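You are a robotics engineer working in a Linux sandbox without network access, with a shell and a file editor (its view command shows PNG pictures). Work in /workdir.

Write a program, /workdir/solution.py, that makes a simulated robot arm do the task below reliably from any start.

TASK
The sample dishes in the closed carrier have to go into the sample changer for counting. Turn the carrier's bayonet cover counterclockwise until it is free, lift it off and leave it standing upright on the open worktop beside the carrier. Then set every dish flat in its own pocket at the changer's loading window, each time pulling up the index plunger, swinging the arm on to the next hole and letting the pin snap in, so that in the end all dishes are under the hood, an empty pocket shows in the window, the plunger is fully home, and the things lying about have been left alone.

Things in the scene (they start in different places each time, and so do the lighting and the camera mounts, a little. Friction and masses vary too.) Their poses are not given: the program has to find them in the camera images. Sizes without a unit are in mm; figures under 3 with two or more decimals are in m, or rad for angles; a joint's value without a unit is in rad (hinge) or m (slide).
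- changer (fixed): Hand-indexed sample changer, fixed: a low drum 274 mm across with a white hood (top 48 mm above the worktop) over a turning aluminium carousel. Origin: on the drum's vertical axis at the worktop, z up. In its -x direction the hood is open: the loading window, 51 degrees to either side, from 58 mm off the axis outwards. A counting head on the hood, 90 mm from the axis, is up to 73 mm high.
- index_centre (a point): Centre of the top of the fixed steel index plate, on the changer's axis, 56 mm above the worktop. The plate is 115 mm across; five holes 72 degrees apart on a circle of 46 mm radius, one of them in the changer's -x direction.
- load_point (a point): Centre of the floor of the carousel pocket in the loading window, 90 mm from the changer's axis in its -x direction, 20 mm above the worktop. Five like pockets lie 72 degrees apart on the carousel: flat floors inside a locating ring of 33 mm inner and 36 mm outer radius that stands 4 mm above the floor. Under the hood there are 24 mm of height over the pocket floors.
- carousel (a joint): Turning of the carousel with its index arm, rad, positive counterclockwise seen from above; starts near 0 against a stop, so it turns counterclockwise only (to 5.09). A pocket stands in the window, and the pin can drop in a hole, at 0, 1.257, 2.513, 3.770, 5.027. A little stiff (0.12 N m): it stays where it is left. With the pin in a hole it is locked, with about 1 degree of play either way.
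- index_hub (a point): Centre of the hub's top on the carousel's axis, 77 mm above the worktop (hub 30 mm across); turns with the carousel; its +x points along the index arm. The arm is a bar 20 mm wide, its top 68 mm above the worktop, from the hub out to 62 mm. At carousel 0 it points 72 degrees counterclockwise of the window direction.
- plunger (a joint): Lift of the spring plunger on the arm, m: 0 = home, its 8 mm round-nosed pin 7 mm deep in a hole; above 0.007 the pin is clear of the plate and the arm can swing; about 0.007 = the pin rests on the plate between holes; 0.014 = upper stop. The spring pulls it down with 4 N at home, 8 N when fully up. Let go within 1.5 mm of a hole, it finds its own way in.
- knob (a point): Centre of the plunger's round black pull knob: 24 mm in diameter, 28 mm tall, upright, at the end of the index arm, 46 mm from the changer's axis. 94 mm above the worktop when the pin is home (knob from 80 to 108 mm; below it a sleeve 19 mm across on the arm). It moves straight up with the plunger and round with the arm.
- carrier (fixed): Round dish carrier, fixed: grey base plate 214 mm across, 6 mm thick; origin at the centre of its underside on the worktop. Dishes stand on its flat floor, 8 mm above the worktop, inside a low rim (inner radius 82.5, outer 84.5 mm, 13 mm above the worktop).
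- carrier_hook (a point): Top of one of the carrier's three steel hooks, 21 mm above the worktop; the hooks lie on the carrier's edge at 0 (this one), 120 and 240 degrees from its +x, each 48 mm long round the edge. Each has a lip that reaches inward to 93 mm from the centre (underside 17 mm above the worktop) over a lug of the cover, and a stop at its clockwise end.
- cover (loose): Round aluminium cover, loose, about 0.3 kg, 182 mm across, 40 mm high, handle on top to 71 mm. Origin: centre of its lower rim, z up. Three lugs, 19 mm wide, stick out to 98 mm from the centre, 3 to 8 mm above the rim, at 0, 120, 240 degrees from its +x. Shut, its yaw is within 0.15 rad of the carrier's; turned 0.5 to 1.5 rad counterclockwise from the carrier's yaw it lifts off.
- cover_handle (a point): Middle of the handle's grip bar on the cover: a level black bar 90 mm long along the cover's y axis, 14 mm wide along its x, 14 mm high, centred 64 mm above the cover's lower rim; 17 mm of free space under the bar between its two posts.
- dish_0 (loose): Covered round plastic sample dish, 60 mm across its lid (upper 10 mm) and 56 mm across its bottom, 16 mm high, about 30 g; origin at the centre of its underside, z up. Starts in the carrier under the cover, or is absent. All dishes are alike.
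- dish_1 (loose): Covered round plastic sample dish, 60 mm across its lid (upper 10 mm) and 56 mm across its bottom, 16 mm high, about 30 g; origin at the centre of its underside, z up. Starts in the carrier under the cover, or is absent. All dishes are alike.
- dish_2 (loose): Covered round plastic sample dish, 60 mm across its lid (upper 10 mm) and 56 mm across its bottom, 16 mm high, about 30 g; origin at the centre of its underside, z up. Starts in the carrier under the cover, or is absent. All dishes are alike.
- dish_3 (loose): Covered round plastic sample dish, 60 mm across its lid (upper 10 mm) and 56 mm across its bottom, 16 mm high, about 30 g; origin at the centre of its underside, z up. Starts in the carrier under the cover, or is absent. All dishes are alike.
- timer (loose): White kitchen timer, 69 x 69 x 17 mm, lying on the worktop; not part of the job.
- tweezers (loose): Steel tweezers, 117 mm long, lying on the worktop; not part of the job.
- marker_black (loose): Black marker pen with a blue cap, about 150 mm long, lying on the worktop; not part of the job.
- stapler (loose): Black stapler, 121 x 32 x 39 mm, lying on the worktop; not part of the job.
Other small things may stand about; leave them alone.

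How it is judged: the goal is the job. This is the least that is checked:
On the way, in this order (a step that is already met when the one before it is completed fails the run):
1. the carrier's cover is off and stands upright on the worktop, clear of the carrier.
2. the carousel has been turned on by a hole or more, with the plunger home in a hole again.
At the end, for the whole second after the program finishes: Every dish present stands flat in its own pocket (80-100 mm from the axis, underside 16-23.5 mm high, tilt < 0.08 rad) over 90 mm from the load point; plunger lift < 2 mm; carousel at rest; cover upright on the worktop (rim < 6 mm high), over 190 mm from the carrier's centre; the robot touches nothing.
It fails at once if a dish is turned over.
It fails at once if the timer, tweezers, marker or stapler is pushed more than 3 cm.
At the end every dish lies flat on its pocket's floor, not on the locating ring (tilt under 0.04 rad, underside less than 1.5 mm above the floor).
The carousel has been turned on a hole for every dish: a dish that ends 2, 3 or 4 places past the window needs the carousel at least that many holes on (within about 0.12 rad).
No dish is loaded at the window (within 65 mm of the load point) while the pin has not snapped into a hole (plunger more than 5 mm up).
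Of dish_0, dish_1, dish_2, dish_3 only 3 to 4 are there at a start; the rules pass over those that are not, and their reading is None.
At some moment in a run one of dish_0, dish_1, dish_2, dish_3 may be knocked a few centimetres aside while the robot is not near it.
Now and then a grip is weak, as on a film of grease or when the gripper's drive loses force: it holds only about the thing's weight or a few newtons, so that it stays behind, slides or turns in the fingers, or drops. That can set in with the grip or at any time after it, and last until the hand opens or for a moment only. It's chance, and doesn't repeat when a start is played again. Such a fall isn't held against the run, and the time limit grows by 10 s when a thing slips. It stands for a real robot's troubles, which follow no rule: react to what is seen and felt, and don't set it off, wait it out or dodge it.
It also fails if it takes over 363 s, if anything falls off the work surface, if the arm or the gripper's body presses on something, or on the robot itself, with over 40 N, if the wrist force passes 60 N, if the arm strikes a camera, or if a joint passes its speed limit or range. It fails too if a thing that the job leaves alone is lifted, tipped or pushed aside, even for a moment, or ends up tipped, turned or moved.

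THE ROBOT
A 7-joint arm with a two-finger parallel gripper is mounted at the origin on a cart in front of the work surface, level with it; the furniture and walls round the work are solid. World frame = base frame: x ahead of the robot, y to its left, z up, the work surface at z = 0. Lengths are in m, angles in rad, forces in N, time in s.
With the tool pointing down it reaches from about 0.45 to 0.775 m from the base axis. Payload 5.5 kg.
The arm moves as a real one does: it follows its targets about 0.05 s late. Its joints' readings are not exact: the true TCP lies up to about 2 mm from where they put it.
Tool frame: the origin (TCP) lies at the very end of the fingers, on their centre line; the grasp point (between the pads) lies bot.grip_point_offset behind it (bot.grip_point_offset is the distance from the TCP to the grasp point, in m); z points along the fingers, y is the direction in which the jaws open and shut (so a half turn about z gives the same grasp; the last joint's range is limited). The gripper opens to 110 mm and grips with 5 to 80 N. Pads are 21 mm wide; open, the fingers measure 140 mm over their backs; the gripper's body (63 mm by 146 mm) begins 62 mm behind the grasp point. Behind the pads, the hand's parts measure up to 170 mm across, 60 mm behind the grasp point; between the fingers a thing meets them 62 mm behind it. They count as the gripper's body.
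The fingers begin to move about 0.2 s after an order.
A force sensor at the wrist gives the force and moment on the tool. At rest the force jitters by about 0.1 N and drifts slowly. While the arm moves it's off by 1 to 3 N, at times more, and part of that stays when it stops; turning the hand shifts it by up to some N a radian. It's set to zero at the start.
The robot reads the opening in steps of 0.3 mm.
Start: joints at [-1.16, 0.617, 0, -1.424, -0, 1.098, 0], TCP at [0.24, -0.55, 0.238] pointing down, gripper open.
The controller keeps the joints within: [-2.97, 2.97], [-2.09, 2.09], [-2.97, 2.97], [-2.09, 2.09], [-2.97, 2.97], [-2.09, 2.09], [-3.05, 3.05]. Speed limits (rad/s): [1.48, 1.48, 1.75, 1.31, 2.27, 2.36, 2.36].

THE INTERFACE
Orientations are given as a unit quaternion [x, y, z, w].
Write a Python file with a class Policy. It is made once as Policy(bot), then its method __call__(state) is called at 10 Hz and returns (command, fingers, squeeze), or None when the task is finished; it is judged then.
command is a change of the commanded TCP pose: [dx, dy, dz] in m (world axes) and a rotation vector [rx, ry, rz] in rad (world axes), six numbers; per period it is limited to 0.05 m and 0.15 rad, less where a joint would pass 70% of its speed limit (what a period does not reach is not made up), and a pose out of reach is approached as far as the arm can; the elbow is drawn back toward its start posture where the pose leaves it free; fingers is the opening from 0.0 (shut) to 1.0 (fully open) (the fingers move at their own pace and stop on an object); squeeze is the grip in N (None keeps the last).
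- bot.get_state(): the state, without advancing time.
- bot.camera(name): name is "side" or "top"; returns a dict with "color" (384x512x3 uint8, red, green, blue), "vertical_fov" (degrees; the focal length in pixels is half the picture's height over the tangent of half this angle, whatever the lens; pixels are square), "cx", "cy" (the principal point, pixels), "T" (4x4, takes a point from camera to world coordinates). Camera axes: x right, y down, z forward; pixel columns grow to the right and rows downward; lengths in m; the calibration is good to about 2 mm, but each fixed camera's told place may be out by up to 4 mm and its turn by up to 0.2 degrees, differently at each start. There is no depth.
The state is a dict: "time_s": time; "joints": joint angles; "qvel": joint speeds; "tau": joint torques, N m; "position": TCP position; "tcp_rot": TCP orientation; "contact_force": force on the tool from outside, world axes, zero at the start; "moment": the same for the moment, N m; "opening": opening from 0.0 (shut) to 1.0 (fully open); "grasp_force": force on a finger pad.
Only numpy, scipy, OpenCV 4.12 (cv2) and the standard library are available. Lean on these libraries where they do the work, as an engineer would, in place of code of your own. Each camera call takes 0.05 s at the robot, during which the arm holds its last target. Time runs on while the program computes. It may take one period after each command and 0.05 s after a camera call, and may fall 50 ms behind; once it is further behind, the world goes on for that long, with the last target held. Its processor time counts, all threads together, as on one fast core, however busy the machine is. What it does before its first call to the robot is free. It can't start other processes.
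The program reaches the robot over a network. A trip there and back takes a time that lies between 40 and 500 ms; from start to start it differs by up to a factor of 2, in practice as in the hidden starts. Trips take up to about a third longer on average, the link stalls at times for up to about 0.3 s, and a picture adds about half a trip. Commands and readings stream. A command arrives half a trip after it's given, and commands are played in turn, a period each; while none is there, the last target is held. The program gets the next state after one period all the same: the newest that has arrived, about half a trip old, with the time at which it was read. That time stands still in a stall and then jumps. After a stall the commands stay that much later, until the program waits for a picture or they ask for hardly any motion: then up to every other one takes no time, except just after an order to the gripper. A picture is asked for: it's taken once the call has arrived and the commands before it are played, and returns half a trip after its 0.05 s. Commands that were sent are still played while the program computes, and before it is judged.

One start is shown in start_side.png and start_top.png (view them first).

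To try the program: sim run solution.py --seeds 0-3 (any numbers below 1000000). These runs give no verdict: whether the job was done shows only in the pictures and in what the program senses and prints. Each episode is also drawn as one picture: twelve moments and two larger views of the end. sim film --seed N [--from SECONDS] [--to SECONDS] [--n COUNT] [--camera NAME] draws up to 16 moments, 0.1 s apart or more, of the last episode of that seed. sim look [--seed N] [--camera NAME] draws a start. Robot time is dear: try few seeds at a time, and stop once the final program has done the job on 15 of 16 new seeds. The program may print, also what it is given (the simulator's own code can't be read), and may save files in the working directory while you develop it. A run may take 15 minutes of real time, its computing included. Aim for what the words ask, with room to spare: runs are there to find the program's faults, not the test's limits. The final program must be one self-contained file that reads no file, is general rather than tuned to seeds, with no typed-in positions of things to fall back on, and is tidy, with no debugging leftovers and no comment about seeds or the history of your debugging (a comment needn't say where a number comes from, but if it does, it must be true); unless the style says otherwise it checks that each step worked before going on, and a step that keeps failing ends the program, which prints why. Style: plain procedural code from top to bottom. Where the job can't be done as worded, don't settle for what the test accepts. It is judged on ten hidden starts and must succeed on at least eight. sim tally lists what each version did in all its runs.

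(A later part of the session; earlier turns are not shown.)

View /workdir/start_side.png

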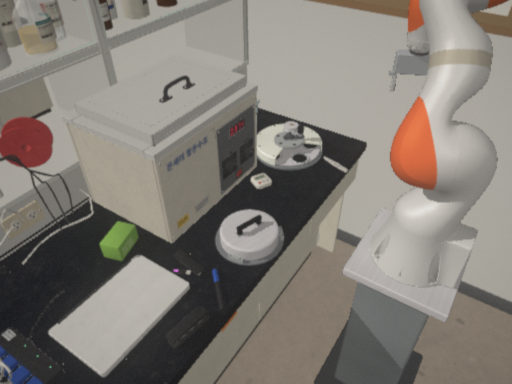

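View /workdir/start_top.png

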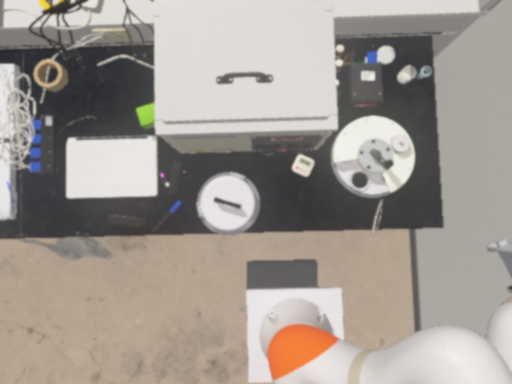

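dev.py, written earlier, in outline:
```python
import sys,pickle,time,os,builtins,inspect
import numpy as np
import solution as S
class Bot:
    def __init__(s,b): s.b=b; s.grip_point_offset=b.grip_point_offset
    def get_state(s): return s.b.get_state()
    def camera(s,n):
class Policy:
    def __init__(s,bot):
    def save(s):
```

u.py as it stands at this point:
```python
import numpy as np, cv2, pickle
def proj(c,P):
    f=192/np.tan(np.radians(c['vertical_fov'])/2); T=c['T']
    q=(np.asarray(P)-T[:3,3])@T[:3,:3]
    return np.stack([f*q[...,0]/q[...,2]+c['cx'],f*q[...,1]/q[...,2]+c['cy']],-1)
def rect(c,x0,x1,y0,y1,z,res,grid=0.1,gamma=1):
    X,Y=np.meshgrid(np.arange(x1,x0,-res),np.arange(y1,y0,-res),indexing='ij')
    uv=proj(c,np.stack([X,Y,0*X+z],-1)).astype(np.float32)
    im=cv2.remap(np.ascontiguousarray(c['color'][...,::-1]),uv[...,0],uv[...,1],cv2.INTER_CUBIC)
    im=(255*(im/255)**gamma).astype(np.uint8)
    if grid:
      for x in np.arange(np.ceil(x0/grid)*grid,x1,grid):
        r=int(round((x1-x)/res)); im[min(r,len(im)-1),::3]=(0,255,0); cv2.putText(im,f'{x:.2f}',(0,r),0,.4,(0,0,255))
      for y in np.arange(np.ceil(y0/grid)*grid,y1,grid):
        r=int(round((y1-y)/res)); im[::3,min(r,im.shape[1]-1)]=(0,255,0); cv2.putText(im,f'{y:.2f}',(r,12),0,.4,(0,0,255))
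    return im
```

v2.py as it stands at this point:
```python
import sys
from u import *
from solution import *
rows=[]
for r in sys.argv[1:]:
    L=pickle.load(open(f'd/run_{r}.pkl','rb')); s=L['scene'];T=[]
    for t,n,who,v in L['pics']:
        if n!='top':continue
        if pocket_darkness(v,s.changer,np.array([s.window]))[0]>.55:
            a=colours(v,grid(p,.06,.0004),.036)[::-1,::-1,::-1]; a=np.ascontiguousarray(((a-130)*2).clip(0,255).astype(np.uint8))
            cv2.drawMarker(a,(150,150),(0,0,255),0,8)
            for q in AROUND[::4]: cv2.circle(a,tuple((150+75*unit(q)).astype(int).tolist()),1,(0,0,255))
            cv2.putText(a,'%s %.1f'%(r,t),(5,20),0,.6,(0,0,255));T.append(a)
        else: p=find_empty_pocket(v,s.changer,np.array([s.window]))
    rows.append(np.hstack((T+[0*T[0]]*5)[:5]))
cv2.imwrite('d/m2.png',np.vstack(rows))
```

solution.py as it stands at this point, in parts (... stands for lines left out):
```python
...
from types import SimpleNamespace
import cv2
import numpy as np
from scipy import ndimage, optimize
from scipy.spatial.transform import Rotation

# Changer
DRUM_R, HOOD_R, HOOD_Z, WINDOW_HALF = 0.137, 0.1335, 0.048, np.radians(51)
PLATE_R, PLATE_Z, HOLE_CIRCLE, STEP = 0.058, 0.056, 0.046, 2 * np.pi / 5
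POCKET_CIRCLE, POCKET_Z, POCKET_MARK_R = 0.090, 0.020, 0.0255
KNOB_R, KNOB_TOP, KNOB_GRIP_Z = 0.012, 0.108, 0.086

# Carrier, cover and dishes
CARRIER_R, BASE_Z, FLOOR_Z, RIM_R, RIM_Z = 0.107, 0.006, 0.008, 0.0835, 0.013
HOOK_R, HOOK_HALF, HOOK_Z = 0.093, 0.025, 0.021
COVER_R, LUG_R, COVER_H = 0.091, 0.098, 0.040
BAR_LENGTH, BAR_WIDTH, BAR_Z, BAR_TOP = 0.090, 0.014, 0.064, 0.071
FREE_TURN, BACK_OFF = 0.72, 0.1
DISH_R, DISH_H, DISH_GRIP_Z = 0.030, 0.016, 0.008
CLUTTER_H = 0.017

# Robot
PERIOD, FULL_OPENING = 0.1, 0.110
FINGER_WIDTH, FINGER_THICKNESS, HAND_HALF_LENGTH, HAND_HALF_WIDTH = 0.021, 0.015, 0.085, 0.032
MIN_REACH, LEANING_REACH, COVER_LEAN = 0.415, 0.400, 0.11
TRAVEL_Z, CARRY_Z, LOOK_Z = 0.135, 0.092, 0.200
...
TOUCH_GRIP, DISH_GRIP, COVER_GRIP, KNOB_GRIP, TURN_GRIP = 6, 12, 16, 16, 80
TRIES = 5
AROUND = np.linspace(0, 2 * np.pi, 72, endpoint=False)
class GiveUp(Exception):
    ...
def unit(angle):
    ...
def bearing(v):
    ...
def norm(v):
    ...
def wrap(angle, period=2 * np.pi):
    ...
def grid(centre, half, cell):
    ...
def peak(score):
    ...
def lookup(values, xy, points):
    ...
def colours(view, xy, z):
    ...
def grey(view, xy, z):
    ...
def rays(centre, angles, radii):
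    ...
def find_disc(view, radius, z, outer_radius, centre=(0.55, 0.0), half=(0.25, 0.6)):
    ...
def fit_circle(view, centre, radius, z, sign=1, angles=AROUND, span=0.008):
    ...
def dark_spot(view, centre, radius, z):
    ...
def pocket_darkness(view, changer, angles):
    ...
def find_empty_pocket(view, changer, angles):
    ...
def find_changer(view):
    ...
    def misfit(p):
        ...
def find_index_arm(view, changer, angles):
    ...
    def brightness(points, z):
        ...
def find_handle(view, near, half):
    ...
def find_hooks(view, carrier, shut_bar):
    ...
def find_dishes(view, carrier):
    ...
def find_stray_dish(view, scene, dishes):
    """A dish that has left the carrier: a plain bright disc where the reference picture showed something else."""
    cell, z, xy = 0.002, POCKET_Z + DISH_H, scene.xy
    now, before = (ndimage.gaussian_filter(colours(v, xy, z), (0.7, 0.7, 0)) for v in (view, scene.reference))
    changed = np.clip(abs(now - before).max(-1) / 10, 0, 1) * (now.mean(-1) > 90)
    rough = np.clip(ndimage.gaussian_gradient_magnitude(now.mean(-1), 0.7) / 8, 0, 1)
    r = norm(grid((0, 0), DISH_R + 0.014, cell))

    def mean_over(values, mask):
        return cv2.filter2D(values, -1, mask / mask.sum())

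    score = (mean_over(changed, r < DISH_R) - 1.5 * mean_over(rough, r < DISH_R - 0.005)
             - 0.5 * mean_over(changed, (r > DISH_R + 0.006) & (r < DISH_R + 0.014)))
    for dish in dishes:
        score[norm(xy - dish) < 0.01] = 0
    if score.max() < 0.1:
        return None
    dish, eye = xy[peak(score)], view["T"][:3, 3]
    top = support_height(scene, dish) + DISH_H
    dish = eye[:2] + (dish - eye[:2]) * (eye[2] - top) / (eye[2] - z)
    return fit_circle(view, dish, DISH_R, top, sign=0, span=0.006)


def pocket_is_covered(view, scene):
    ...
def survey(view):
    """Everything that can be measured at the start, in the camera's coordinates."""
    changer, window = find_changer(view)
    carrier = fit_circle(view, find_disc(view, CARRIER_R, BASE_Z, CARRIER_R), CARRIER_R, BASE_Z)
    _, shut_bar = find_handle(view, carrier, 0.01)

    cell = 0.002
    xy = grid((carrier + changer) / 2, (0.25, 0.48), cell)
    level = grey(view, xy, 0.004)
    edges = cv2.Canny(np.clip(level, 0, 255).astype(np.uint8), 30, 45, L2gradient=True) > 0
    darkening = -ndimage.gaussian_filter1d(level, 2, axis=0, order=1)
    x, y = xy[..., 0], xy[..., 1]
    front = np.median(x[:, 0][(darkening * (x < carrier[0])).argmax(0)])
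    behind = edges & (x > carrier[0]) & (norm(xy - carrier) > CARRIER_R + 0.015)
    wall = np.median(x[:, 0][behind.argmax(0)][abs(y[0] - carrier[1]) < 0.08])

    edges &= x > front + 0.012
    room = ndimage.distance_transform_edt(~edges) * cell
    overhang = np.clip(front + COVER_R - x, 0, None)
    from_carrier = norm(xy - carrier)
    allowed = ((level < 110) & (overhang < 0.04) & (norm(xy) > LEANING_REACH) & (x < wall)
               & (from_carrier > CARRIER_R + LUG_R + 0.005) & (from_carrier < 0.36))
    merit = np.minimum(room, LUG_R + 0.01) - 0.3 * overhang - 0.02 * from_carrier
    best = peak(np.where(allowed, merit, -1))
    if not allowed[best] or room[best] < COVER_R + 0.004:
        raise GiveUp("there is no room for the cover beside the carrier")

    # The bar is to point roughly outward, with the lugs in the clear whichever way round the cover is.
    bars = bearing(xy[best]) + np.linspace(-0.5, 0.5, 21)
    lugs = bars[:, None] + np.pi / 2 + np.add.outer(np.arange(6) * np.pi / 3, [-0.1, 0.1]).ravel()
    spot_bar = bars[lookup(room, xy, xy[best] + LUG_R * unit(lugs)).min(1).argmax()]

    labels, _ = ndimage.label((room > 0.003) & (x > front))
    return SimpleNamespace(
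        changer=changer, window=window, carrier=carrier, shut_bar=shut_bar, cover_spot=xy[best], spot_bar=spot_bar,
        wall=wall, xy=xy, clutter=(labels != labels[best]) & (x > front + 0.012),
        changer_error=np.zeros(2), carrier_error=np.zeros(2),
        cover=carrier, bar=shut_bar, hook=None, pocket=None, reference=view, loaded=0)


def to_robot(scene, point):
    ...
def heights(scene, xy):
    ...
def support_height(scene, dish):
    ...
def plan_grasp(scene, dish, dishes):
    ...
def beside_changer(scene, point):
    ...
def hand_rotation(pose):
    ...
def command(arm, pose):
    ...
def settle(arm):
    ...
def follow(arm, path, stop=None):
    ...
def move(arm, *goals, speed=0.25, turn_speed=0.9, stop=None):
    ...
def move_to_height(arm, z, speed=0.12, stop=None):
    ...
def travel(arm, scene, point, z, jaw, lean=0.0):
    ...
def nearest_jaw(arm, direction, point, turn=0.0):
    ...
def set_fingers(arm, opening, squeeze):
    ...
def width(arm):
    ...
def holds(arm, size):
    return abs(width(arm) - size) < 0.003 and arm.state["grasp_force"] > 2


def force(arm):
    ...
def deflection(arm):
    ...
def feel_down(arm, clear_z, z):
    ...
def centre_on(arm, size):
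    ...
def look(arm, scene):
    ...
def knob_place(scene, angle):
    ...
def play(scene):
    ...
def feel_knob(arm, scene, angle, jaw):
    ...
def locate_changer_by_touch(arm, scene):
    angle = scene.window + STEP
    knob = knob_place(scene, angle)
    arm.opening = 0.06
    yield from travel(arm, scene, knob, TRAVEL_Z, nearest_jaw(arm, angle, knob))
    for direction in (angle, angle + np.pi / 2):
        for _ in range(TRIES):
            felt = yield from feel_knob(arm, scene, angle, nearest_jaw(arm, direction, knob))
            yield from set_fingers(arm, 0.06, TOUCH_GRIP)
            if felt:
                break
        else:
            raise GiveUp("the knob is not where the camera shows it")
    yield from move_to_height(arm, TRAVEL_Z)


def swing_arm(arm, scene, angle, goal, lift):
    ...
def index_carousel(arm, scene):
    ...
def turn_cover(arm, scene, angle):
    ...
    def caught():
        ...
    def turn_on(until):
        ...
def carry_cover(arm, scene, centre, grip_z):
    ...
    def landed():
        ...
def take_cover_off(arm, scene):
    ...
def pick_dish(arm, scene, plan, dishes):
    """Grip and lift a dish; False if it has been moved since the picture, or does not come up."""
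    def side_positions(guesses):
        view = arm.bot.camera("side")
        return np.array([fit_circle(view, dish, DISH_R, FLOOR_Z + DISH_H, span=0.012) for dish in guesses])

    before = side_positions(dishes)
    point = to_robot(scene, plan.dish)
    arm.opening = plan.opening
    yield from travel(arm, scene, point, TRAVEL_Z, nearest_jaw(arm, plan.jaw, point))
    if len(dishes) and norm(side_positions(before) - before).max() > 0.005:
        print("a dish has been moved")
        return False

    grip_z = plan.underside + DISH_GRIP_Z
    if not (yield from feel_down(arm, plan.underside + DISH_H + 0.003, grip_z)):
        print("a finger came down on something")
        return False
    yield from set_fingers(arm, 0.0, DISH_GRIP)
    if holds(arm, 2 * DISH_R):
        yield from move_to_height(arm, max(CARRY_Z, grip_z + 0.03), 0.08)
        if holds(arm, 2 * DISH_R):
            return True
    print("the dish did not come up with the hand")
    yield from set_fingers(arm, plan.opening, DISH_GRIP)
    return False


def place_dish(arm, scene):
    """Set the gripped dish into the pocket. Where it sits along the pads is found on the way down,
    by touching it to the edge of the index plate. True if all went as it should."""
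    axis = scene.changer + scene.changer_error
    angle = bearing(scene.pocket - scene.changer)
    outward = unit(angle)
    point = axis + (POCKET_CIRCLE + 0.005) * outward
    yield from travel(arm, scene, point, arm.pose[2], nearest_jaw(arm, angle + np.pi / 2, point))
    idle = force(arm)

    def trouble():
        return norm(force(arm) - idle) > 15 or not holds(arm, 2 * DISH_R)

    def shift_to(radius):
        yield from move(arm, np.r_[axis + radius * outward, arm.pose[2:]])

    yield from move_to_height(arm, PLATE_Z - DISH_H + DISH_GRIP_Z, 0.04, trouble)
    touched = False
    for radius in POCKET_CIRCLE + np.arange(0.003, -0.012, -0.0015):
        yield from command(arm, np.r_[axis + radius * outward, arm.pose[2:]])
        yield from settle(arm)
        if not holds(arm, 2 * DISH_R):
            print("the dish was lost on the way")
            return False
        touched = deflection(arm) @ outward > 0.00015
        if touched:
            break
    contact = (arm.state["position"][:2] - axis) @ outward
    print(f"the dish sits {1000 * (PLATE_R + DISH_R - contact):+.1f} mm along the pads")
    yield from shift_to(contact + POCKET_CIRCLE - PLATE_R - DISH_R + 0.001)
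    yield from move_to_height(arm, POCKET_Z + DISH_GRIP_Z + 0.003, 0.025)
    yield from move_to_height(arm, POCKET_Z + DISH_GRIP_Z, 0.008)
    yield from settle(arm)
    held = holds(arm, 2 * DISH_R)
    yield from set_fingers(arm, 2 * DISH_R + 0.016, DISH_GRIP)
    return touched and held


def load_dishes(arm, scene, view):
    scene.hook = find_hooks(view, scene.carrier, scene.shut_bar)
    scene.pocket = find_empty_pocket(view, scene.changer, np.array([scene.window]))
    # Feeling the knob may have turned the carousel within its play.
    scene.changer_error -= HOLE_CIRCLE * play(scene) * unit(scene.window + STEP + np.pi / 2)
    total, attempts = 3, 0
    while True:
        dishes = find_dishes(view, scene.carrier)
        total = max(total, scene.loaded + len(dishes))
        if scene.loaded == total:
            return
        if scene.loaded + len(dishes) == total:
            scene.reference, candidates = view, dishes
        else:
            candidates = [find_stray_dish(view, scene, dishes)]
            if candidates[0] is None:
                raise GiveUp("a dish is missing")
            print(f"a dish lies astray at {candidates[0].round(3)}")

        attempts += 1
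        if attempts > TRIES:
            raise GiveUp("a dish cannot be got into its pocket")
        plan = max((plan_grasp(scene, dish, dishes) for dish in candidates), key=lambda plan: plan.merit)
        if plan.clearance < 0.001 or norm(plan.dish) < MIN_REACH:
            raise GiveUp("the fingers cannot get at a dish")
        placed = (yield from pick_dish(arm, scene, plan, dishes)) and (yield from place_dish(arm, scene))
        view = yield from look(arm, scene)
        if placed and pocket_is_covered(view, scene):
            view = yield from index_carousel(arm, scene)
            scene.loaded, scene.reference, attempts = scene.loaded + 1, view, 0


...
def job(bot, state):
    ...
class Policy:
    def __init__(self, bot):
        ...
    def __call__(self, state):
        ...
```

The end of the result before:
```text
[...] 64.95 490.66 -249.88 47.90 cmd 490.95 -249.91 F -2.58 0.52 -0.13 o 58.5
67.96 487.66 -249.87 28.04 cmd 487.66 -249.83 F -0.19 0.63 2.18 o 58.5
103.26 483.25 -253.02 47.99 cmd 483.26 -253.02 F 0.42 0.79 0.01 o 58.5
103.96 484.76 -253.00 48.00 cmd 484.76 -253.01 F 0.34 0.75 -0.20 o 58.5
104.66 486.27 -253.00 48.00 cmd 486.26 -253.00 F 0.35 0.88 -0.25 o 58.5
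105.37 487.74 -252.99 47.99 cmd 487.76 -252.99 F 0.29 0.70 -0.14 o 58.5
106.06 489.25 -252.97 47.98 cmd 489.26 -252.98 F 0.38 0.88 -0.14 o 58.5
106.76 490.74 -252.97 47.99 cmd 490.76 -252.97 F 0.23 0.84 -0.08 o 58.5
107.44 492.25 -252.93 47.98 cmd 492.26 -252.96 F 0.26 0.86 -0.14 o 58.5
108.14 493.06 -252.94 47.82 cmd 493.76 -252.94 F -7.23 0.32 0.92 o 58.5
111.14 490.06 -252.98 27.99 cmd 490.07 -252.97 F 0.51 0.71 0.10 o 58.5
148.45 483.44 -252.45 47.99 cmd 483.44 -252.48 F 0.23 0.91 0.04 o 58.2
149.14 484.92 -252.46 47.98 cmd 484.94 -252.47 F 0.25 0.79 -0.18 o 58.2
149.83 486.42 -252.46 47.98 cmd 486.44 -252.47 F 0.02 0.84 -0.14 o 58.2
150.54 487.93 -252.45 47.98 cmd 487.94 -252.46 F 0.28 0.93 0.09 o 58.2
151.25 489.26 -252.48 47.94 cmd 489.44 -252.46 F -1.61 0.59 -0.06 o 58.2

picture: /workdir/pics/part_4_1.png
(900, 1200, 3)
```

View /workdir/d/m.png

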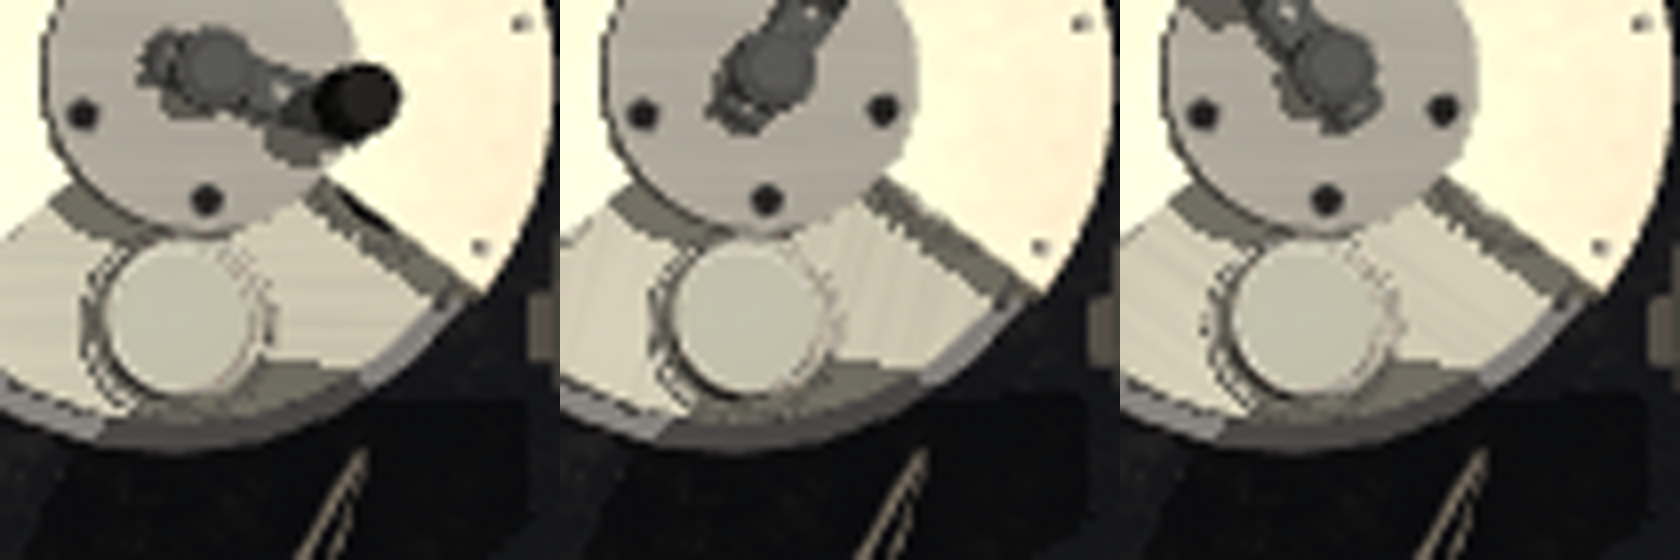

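```bash
cd /workdir; python3 - <<'E'
s=open('solution.py').read()
def rep(a,b):
    global s
    assert s.count(a)==1,a
    s=s.replace(a,b)
def between(a,b,new):
    global s
    i=s.index(a); j=s.index(b,i); s=s[:i]+new+s[j:]
rep('''    return abs(width(arm) - size) < 0.003 and arm.state["grasp_force"] > 2
''','''    return abs(width(arm) - size) < 0.0035
''')
rep('''    if holds(arm, 2 * DISH_R):
        yield from move_to_height(arm, max''','''    if holds(arm, DISH_WIDTH) and arm.state["grasp_force"] > DISH_GRIP / 2:
        yield from move_to_height(arm, max''')
rep("DISH_R, DISH_H, DISH_GRIP_Z = 0.030, 0.016, 0.008","DISH_R, DISH_WIDTH, DISH_H, DISH_GRIP_Z = 0.030, 0.059, 0.016, 0.008")
rep("KNOB_R, KNOB_TOP","PLATE_TOUCH_R = 0.084  # From the axis to a dish's centre when its lid is felt to meet the index plate.\nKNOB_R, KNOB_TOP")
between("def place_dish(","def load_dishes(",'''def feel_plate(arm, axis, outward):
    """Step the gripped dish inward until it presses on the index plate.
    Returns the hand's distance from the axis, and whether the plate was felt."""
    radius, push = PLATE_TOUCH_R + 0.0095, 0.0
    while push < 0.00035 and radius > PLATE_TOUCH_R - 0.008 and holds(arm, DISH_WIDTH):
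        radius -= 0.0015 if push < 0.00012 else 0.0007
        yield from command(arm, np.r_[axis + radius * outward, arm.pose[2:]])
        yield from settle(arm)
        push = deflection(arm) @ outward
    return radius + push, push >= 0.00035


def place_dish(arm, scene):
    """Set the gripped dish into the pocket. A dish rolls a few millimetres along the pads as they shut,
    so on the way down it is touched to the index plate. True if all went as it should."""
    axis = scene.changer + scene.changer_error
    angle = bearing(scene.pocket - scene.changer)
    point = axis + (POCKET_CIRCLE + 0.005) * unit(angle)
    yield from travel(arm, scene, point, arm.pose[2], nearest_jaw(arm, angle + np.pi / 2, point))
    idle = force(arm)
    yield from move_to_height(arm, PLATE_Z - DISH_H + DISH_GRIP_Z, 0.04,
                              lambda: norm(force(arm) - idle) > 15 or not holds(arm, DISH_WIDTH))
    radius, felt = yield from feel_plate(arm, axis, unit(angle))
    if not holds(arm, DISH_WIDTH):
        print("the dish was lost on the way")
        return False
    yield from move(arm, np.r_[axis + (radius + POCKET_CIRCLE - PLATE_TOUCH_R) * unit(angle), arm.pose[2:]])
    yield from move_to_height(arm, POCKET_Z + DISH_GRIP_Z + 0.003, 0.025)
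    yield from move_to_height(arm, POCKET_Z + DISH_GRIP_Z, 0.008)
    yield from settle(arm)
    well_set = felt and holds(arm, DISH_WIDTH)
    print(f"dish set down, {1000 * (PLATE_TOUCH_R - radius):+.1f} mm along the pads" if well_set
          else "the dish slipped while it was set down")
    yield from set_fingers(arm, 2 * DISH_R + 0.016, DISH_GRIP)
    return well_set


''')
s=s.replace("holds(arm, 2 * DISH_R)","holds(arm, DISH_WIDTH)")
rep('''    for dish in dishes:
        score[norm(xy - dish) < 0.01] = 0
''','''    score[(xy[..., 0] < scene.front) | (xy[..., 1] < scene.changer[1] - DRUM_R)] = 0
    for dish in dishes:
        score[norm(xy - dish) < 0.01] = 0
''')
rep('''    cell, z, xy = 0.002, POCKET_Z + DISH_H, scene.xy
''','''    if pocket_is_covered(view, scene):
        return scene.pocket
    cell, z, xy = 0.002, POCKET_Z + DISH_H, scene.xy
''')
rep("wall=wall, xy=xy,","front=front, wall=wall, xy=xy,")
rep('''            raise GiveUp("the knob is not where the camera shows it")
''','''            raise GiveUp("the knob is not where the camera shows it")
    scene.carrier_error = scene.changer_error.copy()
''')
open('solution.py','w').write(s)
E
cat > fault.py <<'E'
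import sys
sys.path.insert(0,'/workdir')
import dev, numpy as np, json
class Policy(dev.Policy):
    def __init__(s,bot):
        super().__init__(bot); s.F=json.load(open('/workdir/d/faults.json')); s.hold=0; s.cnt=0
    def __call__(s,st):
        r=super().__call__(st)
        if r is None: return r
        g=s.p.steps;names=[];a=g.gi_frame.f_locals['arm']
        while g is not None and g.gi_frame: names.append(g.gi_code.co_name); g=g.gi_yieldfrom
        if s.F:
            fn,cond=s.F[0]
            if fn in names and eval(cond,dict(p=a.pose,sc=s.scene,names=names,np=np,S=dev.S)):
                print('%.1f FAULT'%st['time_s'],s.F.pop(0)); s.hold=6; s.o=st['opening']+.07
        if s.hold: s.hold-=1; return r[0],s.o,r[2]
        return r
E
echo '[["carry_cover","p[1]<sc.carrier[1]-.05"],["place_dish","p[1]<sc.cover[1]+.03"],["swing_arm","p[2]>.096 and p[2]<.098 and S.wrap(S.bearing(p[:2]-sc.changer)-sc.window-S.STEP)>.55"],["feel_plate","1"]]' > d/faults.json; sim run fault.py --seeds 5-6
```

```text
seed 5: ran (276.85 s, 0.17 s of it while the program computed)
  peaks (forces smoothed over 0.04 s; joint_speed as a share of its limit): {'wrist_N': 24.65, 'joint_speed': 0.69}
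  printed:
    d/run_906.pkl
    27.0 the cover did not turn with the hand
    32.9 the cover is 215 mm from its spot
    55.5 FAULT ['carry_cover', 'p[1]<sc.carrier[1]-.05']
    61.6 the cover is 133 mm from its spot
    88.2 cover set down, 6 mm from its spot
    99.1 the dish did not come up with the hand
    118.1 FAULT ['place_dish', 'p[1]<sc.cover[1]+.03']
    119.6 the dish was lost on the way
    122.6 a dish lies astray at [ 0.385 -0.164]
    144.1 dish set down, -2.4 mm along the pads
    155.3 FAULT ['swing_arm', 'p[2]>.096 and p[2]<.098 and S.wrap(S.bearing(p[:2]-sc.changer)-sc.window-S.STEP)>.55']
    161.6 the index arm is 20 degrees short of the hole
    172.3 carousel turned on, -0.2 degrees from the hole's middle
    188.7 FAULT ['feel_plate', '1']
    189.3 the dish was lost on the way
    192.6 a dish lies astray at [ 0.514 -0.213]
    215.7 dish set down, +6.4 mm along the pads
    233.7 carousel turned on, -0.2 degrees from the hole's middle
    257.4 dish set down, -1.5 mm along the pads
    275.4 carousel turned on, -0.3 degrees from the hole's middle
    275.4 done: 3 dishes are under the hood
    err [2.6 0.6] [-0.5  0.9]
seed 6: ran (261.67 s, 0.26 s of it while the program computed)
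  peaks (forces smoothed over 0.04 s; joint_speed as a share of its limit): {'wrist_N': 23.96, 'joint_speed': 0.54}
  printed:
    d/run_7551.pkl
    31.0 FAULT ['carry_cover', 'p[1]<sc.carrier[1]-.05']
    37.0 the cover is 142 mm from its spot
    70.5 cover set down, 1 mm from its spot
    83.8 FAULT ['place_dish', 'p[1]<sc.cover[1]+.03']
    85.5 the dish was lost on the way
    88.4 a dish lies astray at [ 0.496 -0.13 ]
    111.9 dish set down, -0.4 mm along the pads
    123.0 FAULT ['swing_arm', 'p[2]>.096 and p[2]<.098 and S.wrap(S.bearing(p[:2]-sc.changer)-sc.window-S.STEP)>.55']
    128.6 the index arm is 30 degrees short of the hole
    139.8 carousel turned on, -0.8 degrees from the hole's middle
    156.1 FAULT ['feel_plate', '1']
    156.8 the dish was lost on the way
    160.0 a dish lies astray at [ 0.501 -0.256]
    181.4 dish set down, +2.6 mm along the pads
    199.6 carousel turned on, -0.1 degrees from the hole's middle
    211.0 the dish did not come up with the hand
    241.6 dish set down, -0.9 mm along the pads
    260.3 carousel turned on, -0.2 degrees from the hole's middle
    260.3 done: 3 dishes are under the hood
    err [-1.3  3.9] [-1.7  2.1]
seed 5 drawn, picture: /workdir/pics/film_27_5.png
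seed 6 drawn, picture: /workdir/pics/film_27_6.png
2 run
```

View /workdir/pics/film_27_5.png

```bash
cd /workdir; python3 - <<'E'
from u import *
from solution import *
R=[]
for r,ts in ((906,(0,61.6,88,122.6,192.6)),(7551,(0,37,70.5,88.4,160))):
    L=pickle.load(open(f'd/run_{r}.pkl','rb'))
    P=[p for p in L['pics'] if p[1]=='top']
    R.append(np.vstack([rect(min(P,key=lambda p:abs(p[0]-t))[3],.3,.64,-.42,.36,.02,.001,grid=0) for t in ts]))
cv2.imwrite('d/m.png',np.hstack(R))
E
awk '$1>97.5&&$1<99.5' d/run_906.txt | cut -c1-140|tail -12; awk '$1>209&&$1<211.1' d/run_7551.txt | cut -c1-140|tail -5; awk '$1>40&&$1<71&&NR%5==0' d/run_7551.txt | cut -c1-180| sed 's/  */ /g'
```

View /workdir/d/m.png

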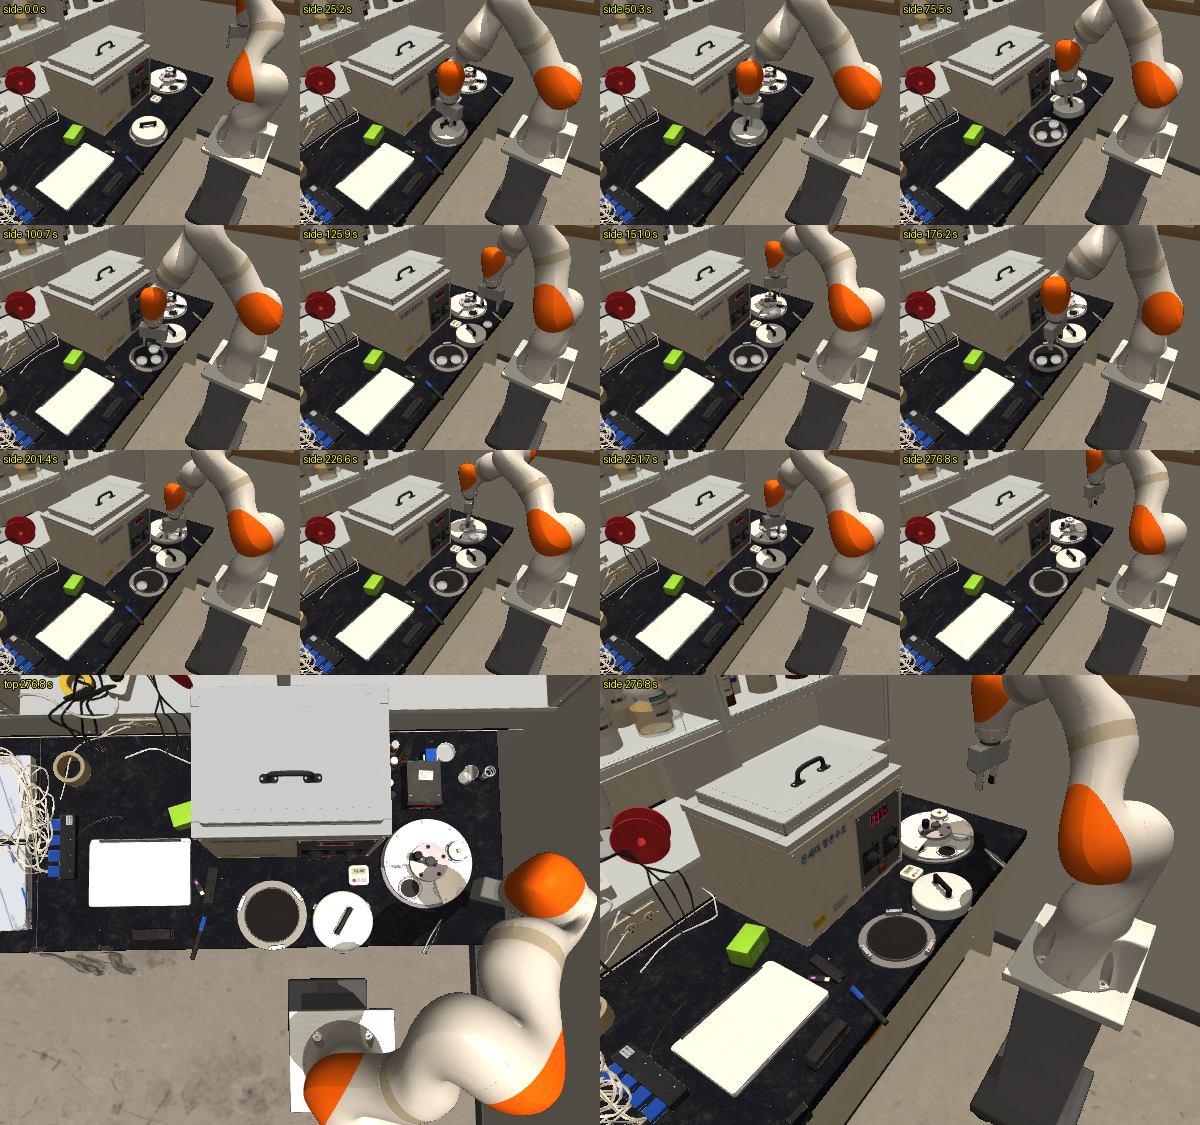

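```text
 98.00 p  441.22  153.66   16.51 cmd  441.22  153.67   16.00 j 0.31 F   -0.14   -0.02    0.14 Mz -0.00 o 84.0 g 0.0 q4 -1.92 q7 1.57 load_di
 98.10 p  441.23  153.65   16.30 cmd  441.22  153.67   16.00 j 0.31 F   -0.03   -0.14   -0.07 Mz 0.00 o 84.0 g 0.0 q4 -1.92 q7 1.58 load_dis
 98.21 p  441.22  153.67   16.13 cmd  441.22  153.67   16.00 j 0.31 F    0.01   -0.07    0.08 Mz -0.00 o 84.0 g 0.0 q4 -1.92 q7 1.58 load_di
 98.31 p  441.21  153.68   16.03 cmd  441.22  153.67   16.00 j 0.31 F   -0.27    0.01    0.03 Mz -0.01 o 84.0 g 0.0 q4 -1.92 q7 1.58 load_di
 98.41 p  441.23  153.64   16.01 cmd  441.22  153.67   16.00 j 0.31 F    0.00   -0.12   -0.11 Mz -0.00 o 84.0 g 0.0 q4 -1.92 q7 1.58 load_di
 98.51 p  441.23  153.66   16.00 cmd  441.22  153.67   16.00 j 0.31 F   -0.11    0.02   -0.22 Mz 0.00 o 84.0 g 0.0 q4 -1.92 q7 1.58 load_dis
 98.98 p  441.24  153.69   16.02 cmd  441.22  153.67   16.00 j 0.31 F    0.14   -0.13    0.47 Mz 0.01 o 58.5 g 3.2 q4 -1.92 q7 1.58 load_dis
 99.08 p  441.25  153.67   16.01 cmd  441.22  153.67   16.00 j 0.31 F    0.15    0.08    0.31 Mz -0.00 o 58.5 g 3.2 q4 -1.92 q7 1.58 load_di
 99.18 p  441.25  153.68   16.02 cmd  441.22  153.67   16.00 j 0.31 F    0.13   -0.01    0.45 Mz 0.01 o 58.5 g 3.2 q4 -1.92 q7 1.58 load_dis
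 99.28 p  441.24  153.67   16.01 cmd  441.22  153.67   16.00 j 0.31 F   -0.05    0.15    0.50 Mz 0.00 o 58.5 g 3.2 q4 -1.92 q7 1.58 load_dis
 99.38 p  441.24  153.67   16.02 cmd  441.22  153.67   16.00 j 0.31 F    0.11   -0.00    0.21 Mz 0.01 o 58.5 g 3.2 q4 -1.92 q7 1.58 load_dis
 99.48 p  441.25  153.69   16.02 cmd  441.22  153.67   16.00 j 0.31 F    0.04   -0.04    0.32 Mz 0.00 o 58.5 g 3.2 q4 -1.92 q7 1.58 load_dis
210.24 p  515.61  244.23   16.02 cmd  515.63  244.23   16.00 j 1.47 F   -0.46    0.06    0.05 Mz 0.02 o 84.0 g 0.0 q4 -1.59 q7 0.53 load_dis
210.33 p  515.61  244.24   15.99 cmd  515.63  244.23   16.00 j 1.47 F   -0.34    0.36   -0.06 Mz 0.02 o 84.0 g 0.0 q4 -1.59 q7 0.53 load_dis
210.44 p  515.61  244.23   15.99 cmd  515.63  244.23   16.00 j 1.47 F   -0.54    0.25   -0.04 Mz 0.01 o 84.0 g 0.0 q4 -1.59 q7 0.53 load_dis
210.91 p  515.61  244.21   15.99 cmd  515.63  244.23   16.00 j 1.47 F   -0.29   -0.15    0.01 Mz 0.01 o 58.8 g 2.3 q4 -1.59 q7 0.53 load_dis
211.02 p  515.62  244.19   15.99 cmd  515.63  244.23   16.00 j 1.47 F   -0.22   -0.29    0.13 Mz 0.02 o 58.8 g 2.3 q4 -1.59 q7 0.53 load_dis
 40.46 p 452.52 151.89 102.56 cmd 452.49 151.87 74.66 j 1.11 F -0.84 0.40 -0.14 Mz 0.02 o 50.0 g 0.0 q4 -1.83 q7 0.70 take_cover_off/feel_down/move_to_height/move
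 41.40 p 452.50 151.87 69.00 cmd 452.49 151.87 68.95 j 1.11 F -0.50 -0.04 0.08 Mz 0.01 o 50.0 g 0.0 q4 -1.83 q7 0.69 take_cover_off/feel_down/move_to_height/move
 41.90 p 452.50 151.88 68.76 cmd 452.49 151.87 67.90 j 1.11 F -0.41 -0.04 0.10 Mz 0.01 o 50.0 g 0.0 q4 -1.83 q7 0.69 take_cover_off/feel_down/move_to_height/move
 42.40 p 452.50 151.87 67.51 cmd 452.49 151.87 66.54 j 1.11 F -0.54 0.03 0.18 Mz 0.01 o 50.0 g 0.0 q4 -1.83 q7 0.69 take_cover_off/feel_down/move_to_height/move
 42.90 p 452.50 151.87 66.14 cmd 452.49 151.87 65.17 j 1.11 F -0.45 0.02 0.20 Mz 0.02 o 50.0 g 0.0 q4 -1.83 q7 0.69 take_cover_off/feel_down/move_to_height/move
 43.40 p 452.50 151.89 64.77 cmd 452.49 151.87 63.80 j 1.11 F -0.14 0.08 0.15 Mz 0.01 o 50.0 g 0.0 q4 -1.83 q7 0.69 take_cover_off/feel_down/move_to_height/move
 43.90 p 452.51 151.88 63.77 cmd 452.49 151.87 62.43 j 1.11 F -0.73 -0.02 1.11 Mz 0.01 o 50.0 g 0.0 q4 -1.83 q7 0.69 take_cover_off/feel_down/move_to_height/move
 44.40 p 452.49 151.88 62.22 cmd 452.49 151.87 61.06 j 1.11 F -0.46 0.22 0.04 Mz 0.01 o 50.0 g 0.0 q4 -1.83 q7 0.69 take_cover_off/feel_down/move_to_height/move
 44.89 p 452.50 151.88 60.88 cmd 452.49 151.87 59.69 j 1.11 F -0.46 0.10 0.19 Mz 0.00 o 50.0 g 0.0 q4 -1.83 q7 0.69 take_cover_off/feel_down/move_to_height/move
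 45.40 p 452.50 151.88 59.48 cmd 452.49 151.87 58.32 j 1.11 F -0.47 0.10 0.02 Mz 0.02 o 50.0 g 0.0 q4 -1.83 q7 0.69 take_cover_off/feel_down/move_to_height/move
 45.90 p 452.49 151.87 58.11 cmd 452.49 151.87 57.50 j 1.11 F -0.50 0.25 0.19 Mz 0.01 o 50.0 g 0.0 q4 -1.83 q7 0.69 take_cover_off/feel_down/move_to_height/move
 46.40 p 452.53 151.89 57.53 cmd 452.49 151.87 57.50 j 1.11 F -0.65 0.08 1.62 Mz 0.02 o 50.0 g 0.8 q4 -1.83 q7 0.69 take_cover_off/centre_on/set_fingers/settle
 47.33 p 452.51 151.88 57.50 cmd 452.49 151.87 57.50 j 1.11 F -0.68 -0.08 0.04 Mz -0.00 o 14.8 g 16.0 q4 -1.83 q7 0.69 take_cover_off/carry_cover/set_fingers
 48.18 p 452.51 151.89 57.50 cmd 452.49 151.87 61.10 j 1.11 F -0.54 -0.04 0.13 Mz -0.01 o 14.8 g 16.0 q4 -1.83 q7 0.69 take_cover_off/carry_cover/move_to_height/move
 48.68 p 452.42 151.84 64.75 cmd 452.49 151.87 75.50 j 1.11 F -0.57 -0.19 -2.88 Mz 0.02 o 14.8 g 16.0 q4 -1.83 q7 0.69 take_cover_off/carry_cover/move_to_height/move
 49.18 p 452.44 151.86 79.77 cmd 452.49 151.87 86.90 j 1.11 F -0.50 -0.08 -3.11 Mz 0.01 o 14.8 g 16.0 q4 -1.83 q7 0.69 take_cover_off/carry_cover/move_to_height/move
 50.05 p 452.44 151.85 87.44 cmd 450.76 143.53 87.50 j 1.16 F -0.50 0.02 -2.88 Mz 0.01 o 14.8 g 16.0 q4 -1.83 q7 0.69 take_cover_off/carry_cover/move
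 50.54 p 448.38 132.18 87.44 cmd 438.12 82.34 87.50 j 1.53 F -0.06 2.29 -2.25 Mz 0.00 o 14.8 g 16.0 q4 -1.85 q7 0.57 take_cover_off/carry_cover/move
 51.05 p 434.22 63.40 87.45 cmd 425.48 21.14 87.50 j 1.90 F -0.51 0.26 -2.02 Mz 0.01 o 14.8 g 16.0 q4 -1.92 q7 0.16 take_cover_off/carry_cover/move
 51.92 p 423.71 12.79 87.45 cmd 423.76 12.80 86.77 j 1.95 F -0.94 -0.24 -2.51 Mz 0.03 o 14.8 g 16.0 q4 -1.97 q7 -0.16 take_cover_off/carry_cover/move_to_height/move
 52.42 p 423.74 12.81 84.31 cmd 423.76 12.80 72.83 j 1.95 F -0.75 0.06 -2.46 Mz 0.03 o 14.8 g 16.0 q4 -1.97 q7 -0.18 take_cover_off/carry_cover/move_to_height/move
 52.92 p 423.68 12.79 68.86 cmd 423.76 12.80 65.31 j 1.95 F -0.92 -0.29 -2.68 Mz 0.03 o 14.8 g 16.0 q4 -1.97 q7 -0.18 take_cover_off/carry_cover/move_to_height/move
 53.42 p 423.72 12.80 64.66 cmd 423.76 12.80 61.79 j 1.95 F -0.88 -0.14 -2.33 Mz 0.02 o 14.8 g 16.0 q4 -1.97 q7 -0.19 take_cover_off/carry_cover/move_to_height/move
 53.92 p 423.72 12.80 60.48 cmd 423.76 12.80 57.14 j 1.95 F -1.10 -0.25 -2.48 Mz 0.03 o 14.8 g 16.0 q4 -1.97 q7 -0.20 take_cover_off/carry_cover/move_to_height/move
 54.42 p 423.71 12.81 55.83 cmd 423.76 12.80 53.06 j 1.95 F -0.90 -0.11 -2.67 Mz 0.03 o 14.8 g 16.0 q4 -1.97 q7 -0.20 take_cover_off/carry_cover/move_to_height/move
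 55.29 p 423.74 12.82 52.47 cmd 423.76 12.80 52.10 j 1.95 F -0.97 -0.09 -1.44 Mz 0.01 o 14.5 g 15.9 q4 -1.97 q7 -0.21 take_cover_off/carry_cover
 56.52 p 423.72 12.81 51.68 cmd 423.76 12.80 51.70 j 1.95 F -0.90 0.04 -1.01 Mz 0.02 o 14.2 g 15.9 q4 -1.97 q7 -0.21 take_cover_off/carry_cover/settle
 57.37 p 423.72 12.80 51.27 cmd 423.76 12.80 50.90 j 1.95 F -0.76 -0.21 -1.76 Mz 0.01 o 14.2 g 15.9 q4 -1.97 q7 -0.22 take_cover_off/carry_cover/settle
 58.58 p 423.71 12.80 50.47 cmd 423.76 12.80 50.10 j 1.95 F -1.08 -0.08 -1.54 Mz 0.01 o 14.2 g 16.0 q4 -1.97 q7 -0.22 take_cover_off/carry_cover
 59.79 p 423.72 12.81 49.67 cmd 423.76 12.80 49.70 j 1.95 F -1.01 -0.03 -1.55 Mz 0.01 o 14.2 g 16.0 q4 -1.97 q7 -0.22 take_cover_off/carry_cover/settle
 60.65 p 423.74 12.80 49.28 cmd 423.76 12.80 48.90 j 1.95 F -1.00 0.26 -1.02 Mz 0.02 o 13.9 g 16.0 q4 -1.97 q7 -0.23 take_cover_off/carry_cover/settle
 61.87 p 423.72 12.81 48.48 cmd 423.76 12.80 48.10 j 1.95 F -1.02 0.17 -1.23 Mz 0.02 o 13.9 g 16.0 q4 -1.97 q7 -0.23 take_cover_off/carry_cover
 63.08 p 423.74 12.82 47.69 cmd 423.76 12.80 47.70 j 1.95 F -1.00 0.32 -0.83 Mz 0.01 o 13.9 g 16.0 q4 -1.97 q7 -0.23 take_cover_off/carry_cover/settle
 63.93 p 423.73 12.82 47.29 cmd 423.76 12.80 46.90 j 1.95 F -0.89 0.09 -0.86 Mz 0.01 o 13.9 g 16.0 q4 -1.97 q7 -0.23 take_cover_off/carry_cover/settle
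 65.13 p 423.74 12.81 46.49 cmd 423.76 12.80 46.50 j 1.95 F -1.15 0.11 -0.20 Mz 0.01 o 13.9 g 16.0 q4 -1.97 q7 -0.24 take_cover_off/set_fingers
 66.01 p 423.76 12.80 46.50 cmd 423.76 12.80 46.50 j 1.95 F -0.99 -0.27 0.07 Mz 0.03 o 50.0 g 0.0 q4 -1.97 q7 -0.24 take_cover_off/set_fingers/settle
 66.51 p 423.70 12.81 50.61 cmd 423.76 12.80 79.69 j 1.95 F -0.86 0.23 -0.19 Mz 0.03 o 50.0 g 0.0 q4 -1.97 q7 -0.24 take_cover_off/look/move_to_height/move
 67.01 p 423.79 12.80 95.65 cmd 423.76 12.80 128.36 j 1.95 F -0.20 -1.69 0.55 Mz 0.04 o 50.0 g 0.0 q4 -1.97 q7 -0.25 take_cover_off/look/move_to_height/move
 67.51 p 423.83 12.81 133.83 cmd 429.78 -14.13 141.50 j 1.95 F -0.93 0.20 0.05 Mz 0.04 o 50.0 g 0.0 q4 -1.96 q7 -0.26 take_cover_off/look/travel/move
 68.01 p 436.14 -41.75 148.19 cmd 453.87 -121.86 167.50 j 1.95 F -0.72 0.03 1.30 Mz 0.02 o 50.0 g 0.0 q4 -1.93 q7 -0.40 take_cover_off/look/travel/move
 68.51 p 461.25 -154.16 175.30 cmd 476.74 -234.37 193.50 j 1.95 F -0.39 0.94 -0.64 Mz 0.02 o 50.0 g 0.0 q4 -1.81 q7 -0.66 take_cover_off/look/travel/move
 69.01 p 477.24 -244.33 194.98 cmd 459.38 -352.27 200.00 j 1.95 F -1.89 -0.86 -0.24 Mz 0.03 o 50.0 g 0.0 q4 -1.67 q7 -0.85 take_cover_off/look/travel/move
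 69.51 p 457.21 -360.93 200.04 cmd 447.08 -400.15 200.00 j 1.95 F -0.51 -0.85 0.26 Mz 0.03 o 50.0 g 0.0 q4 -1.52 q7 -1.06 take_cover_off/look/settle
```

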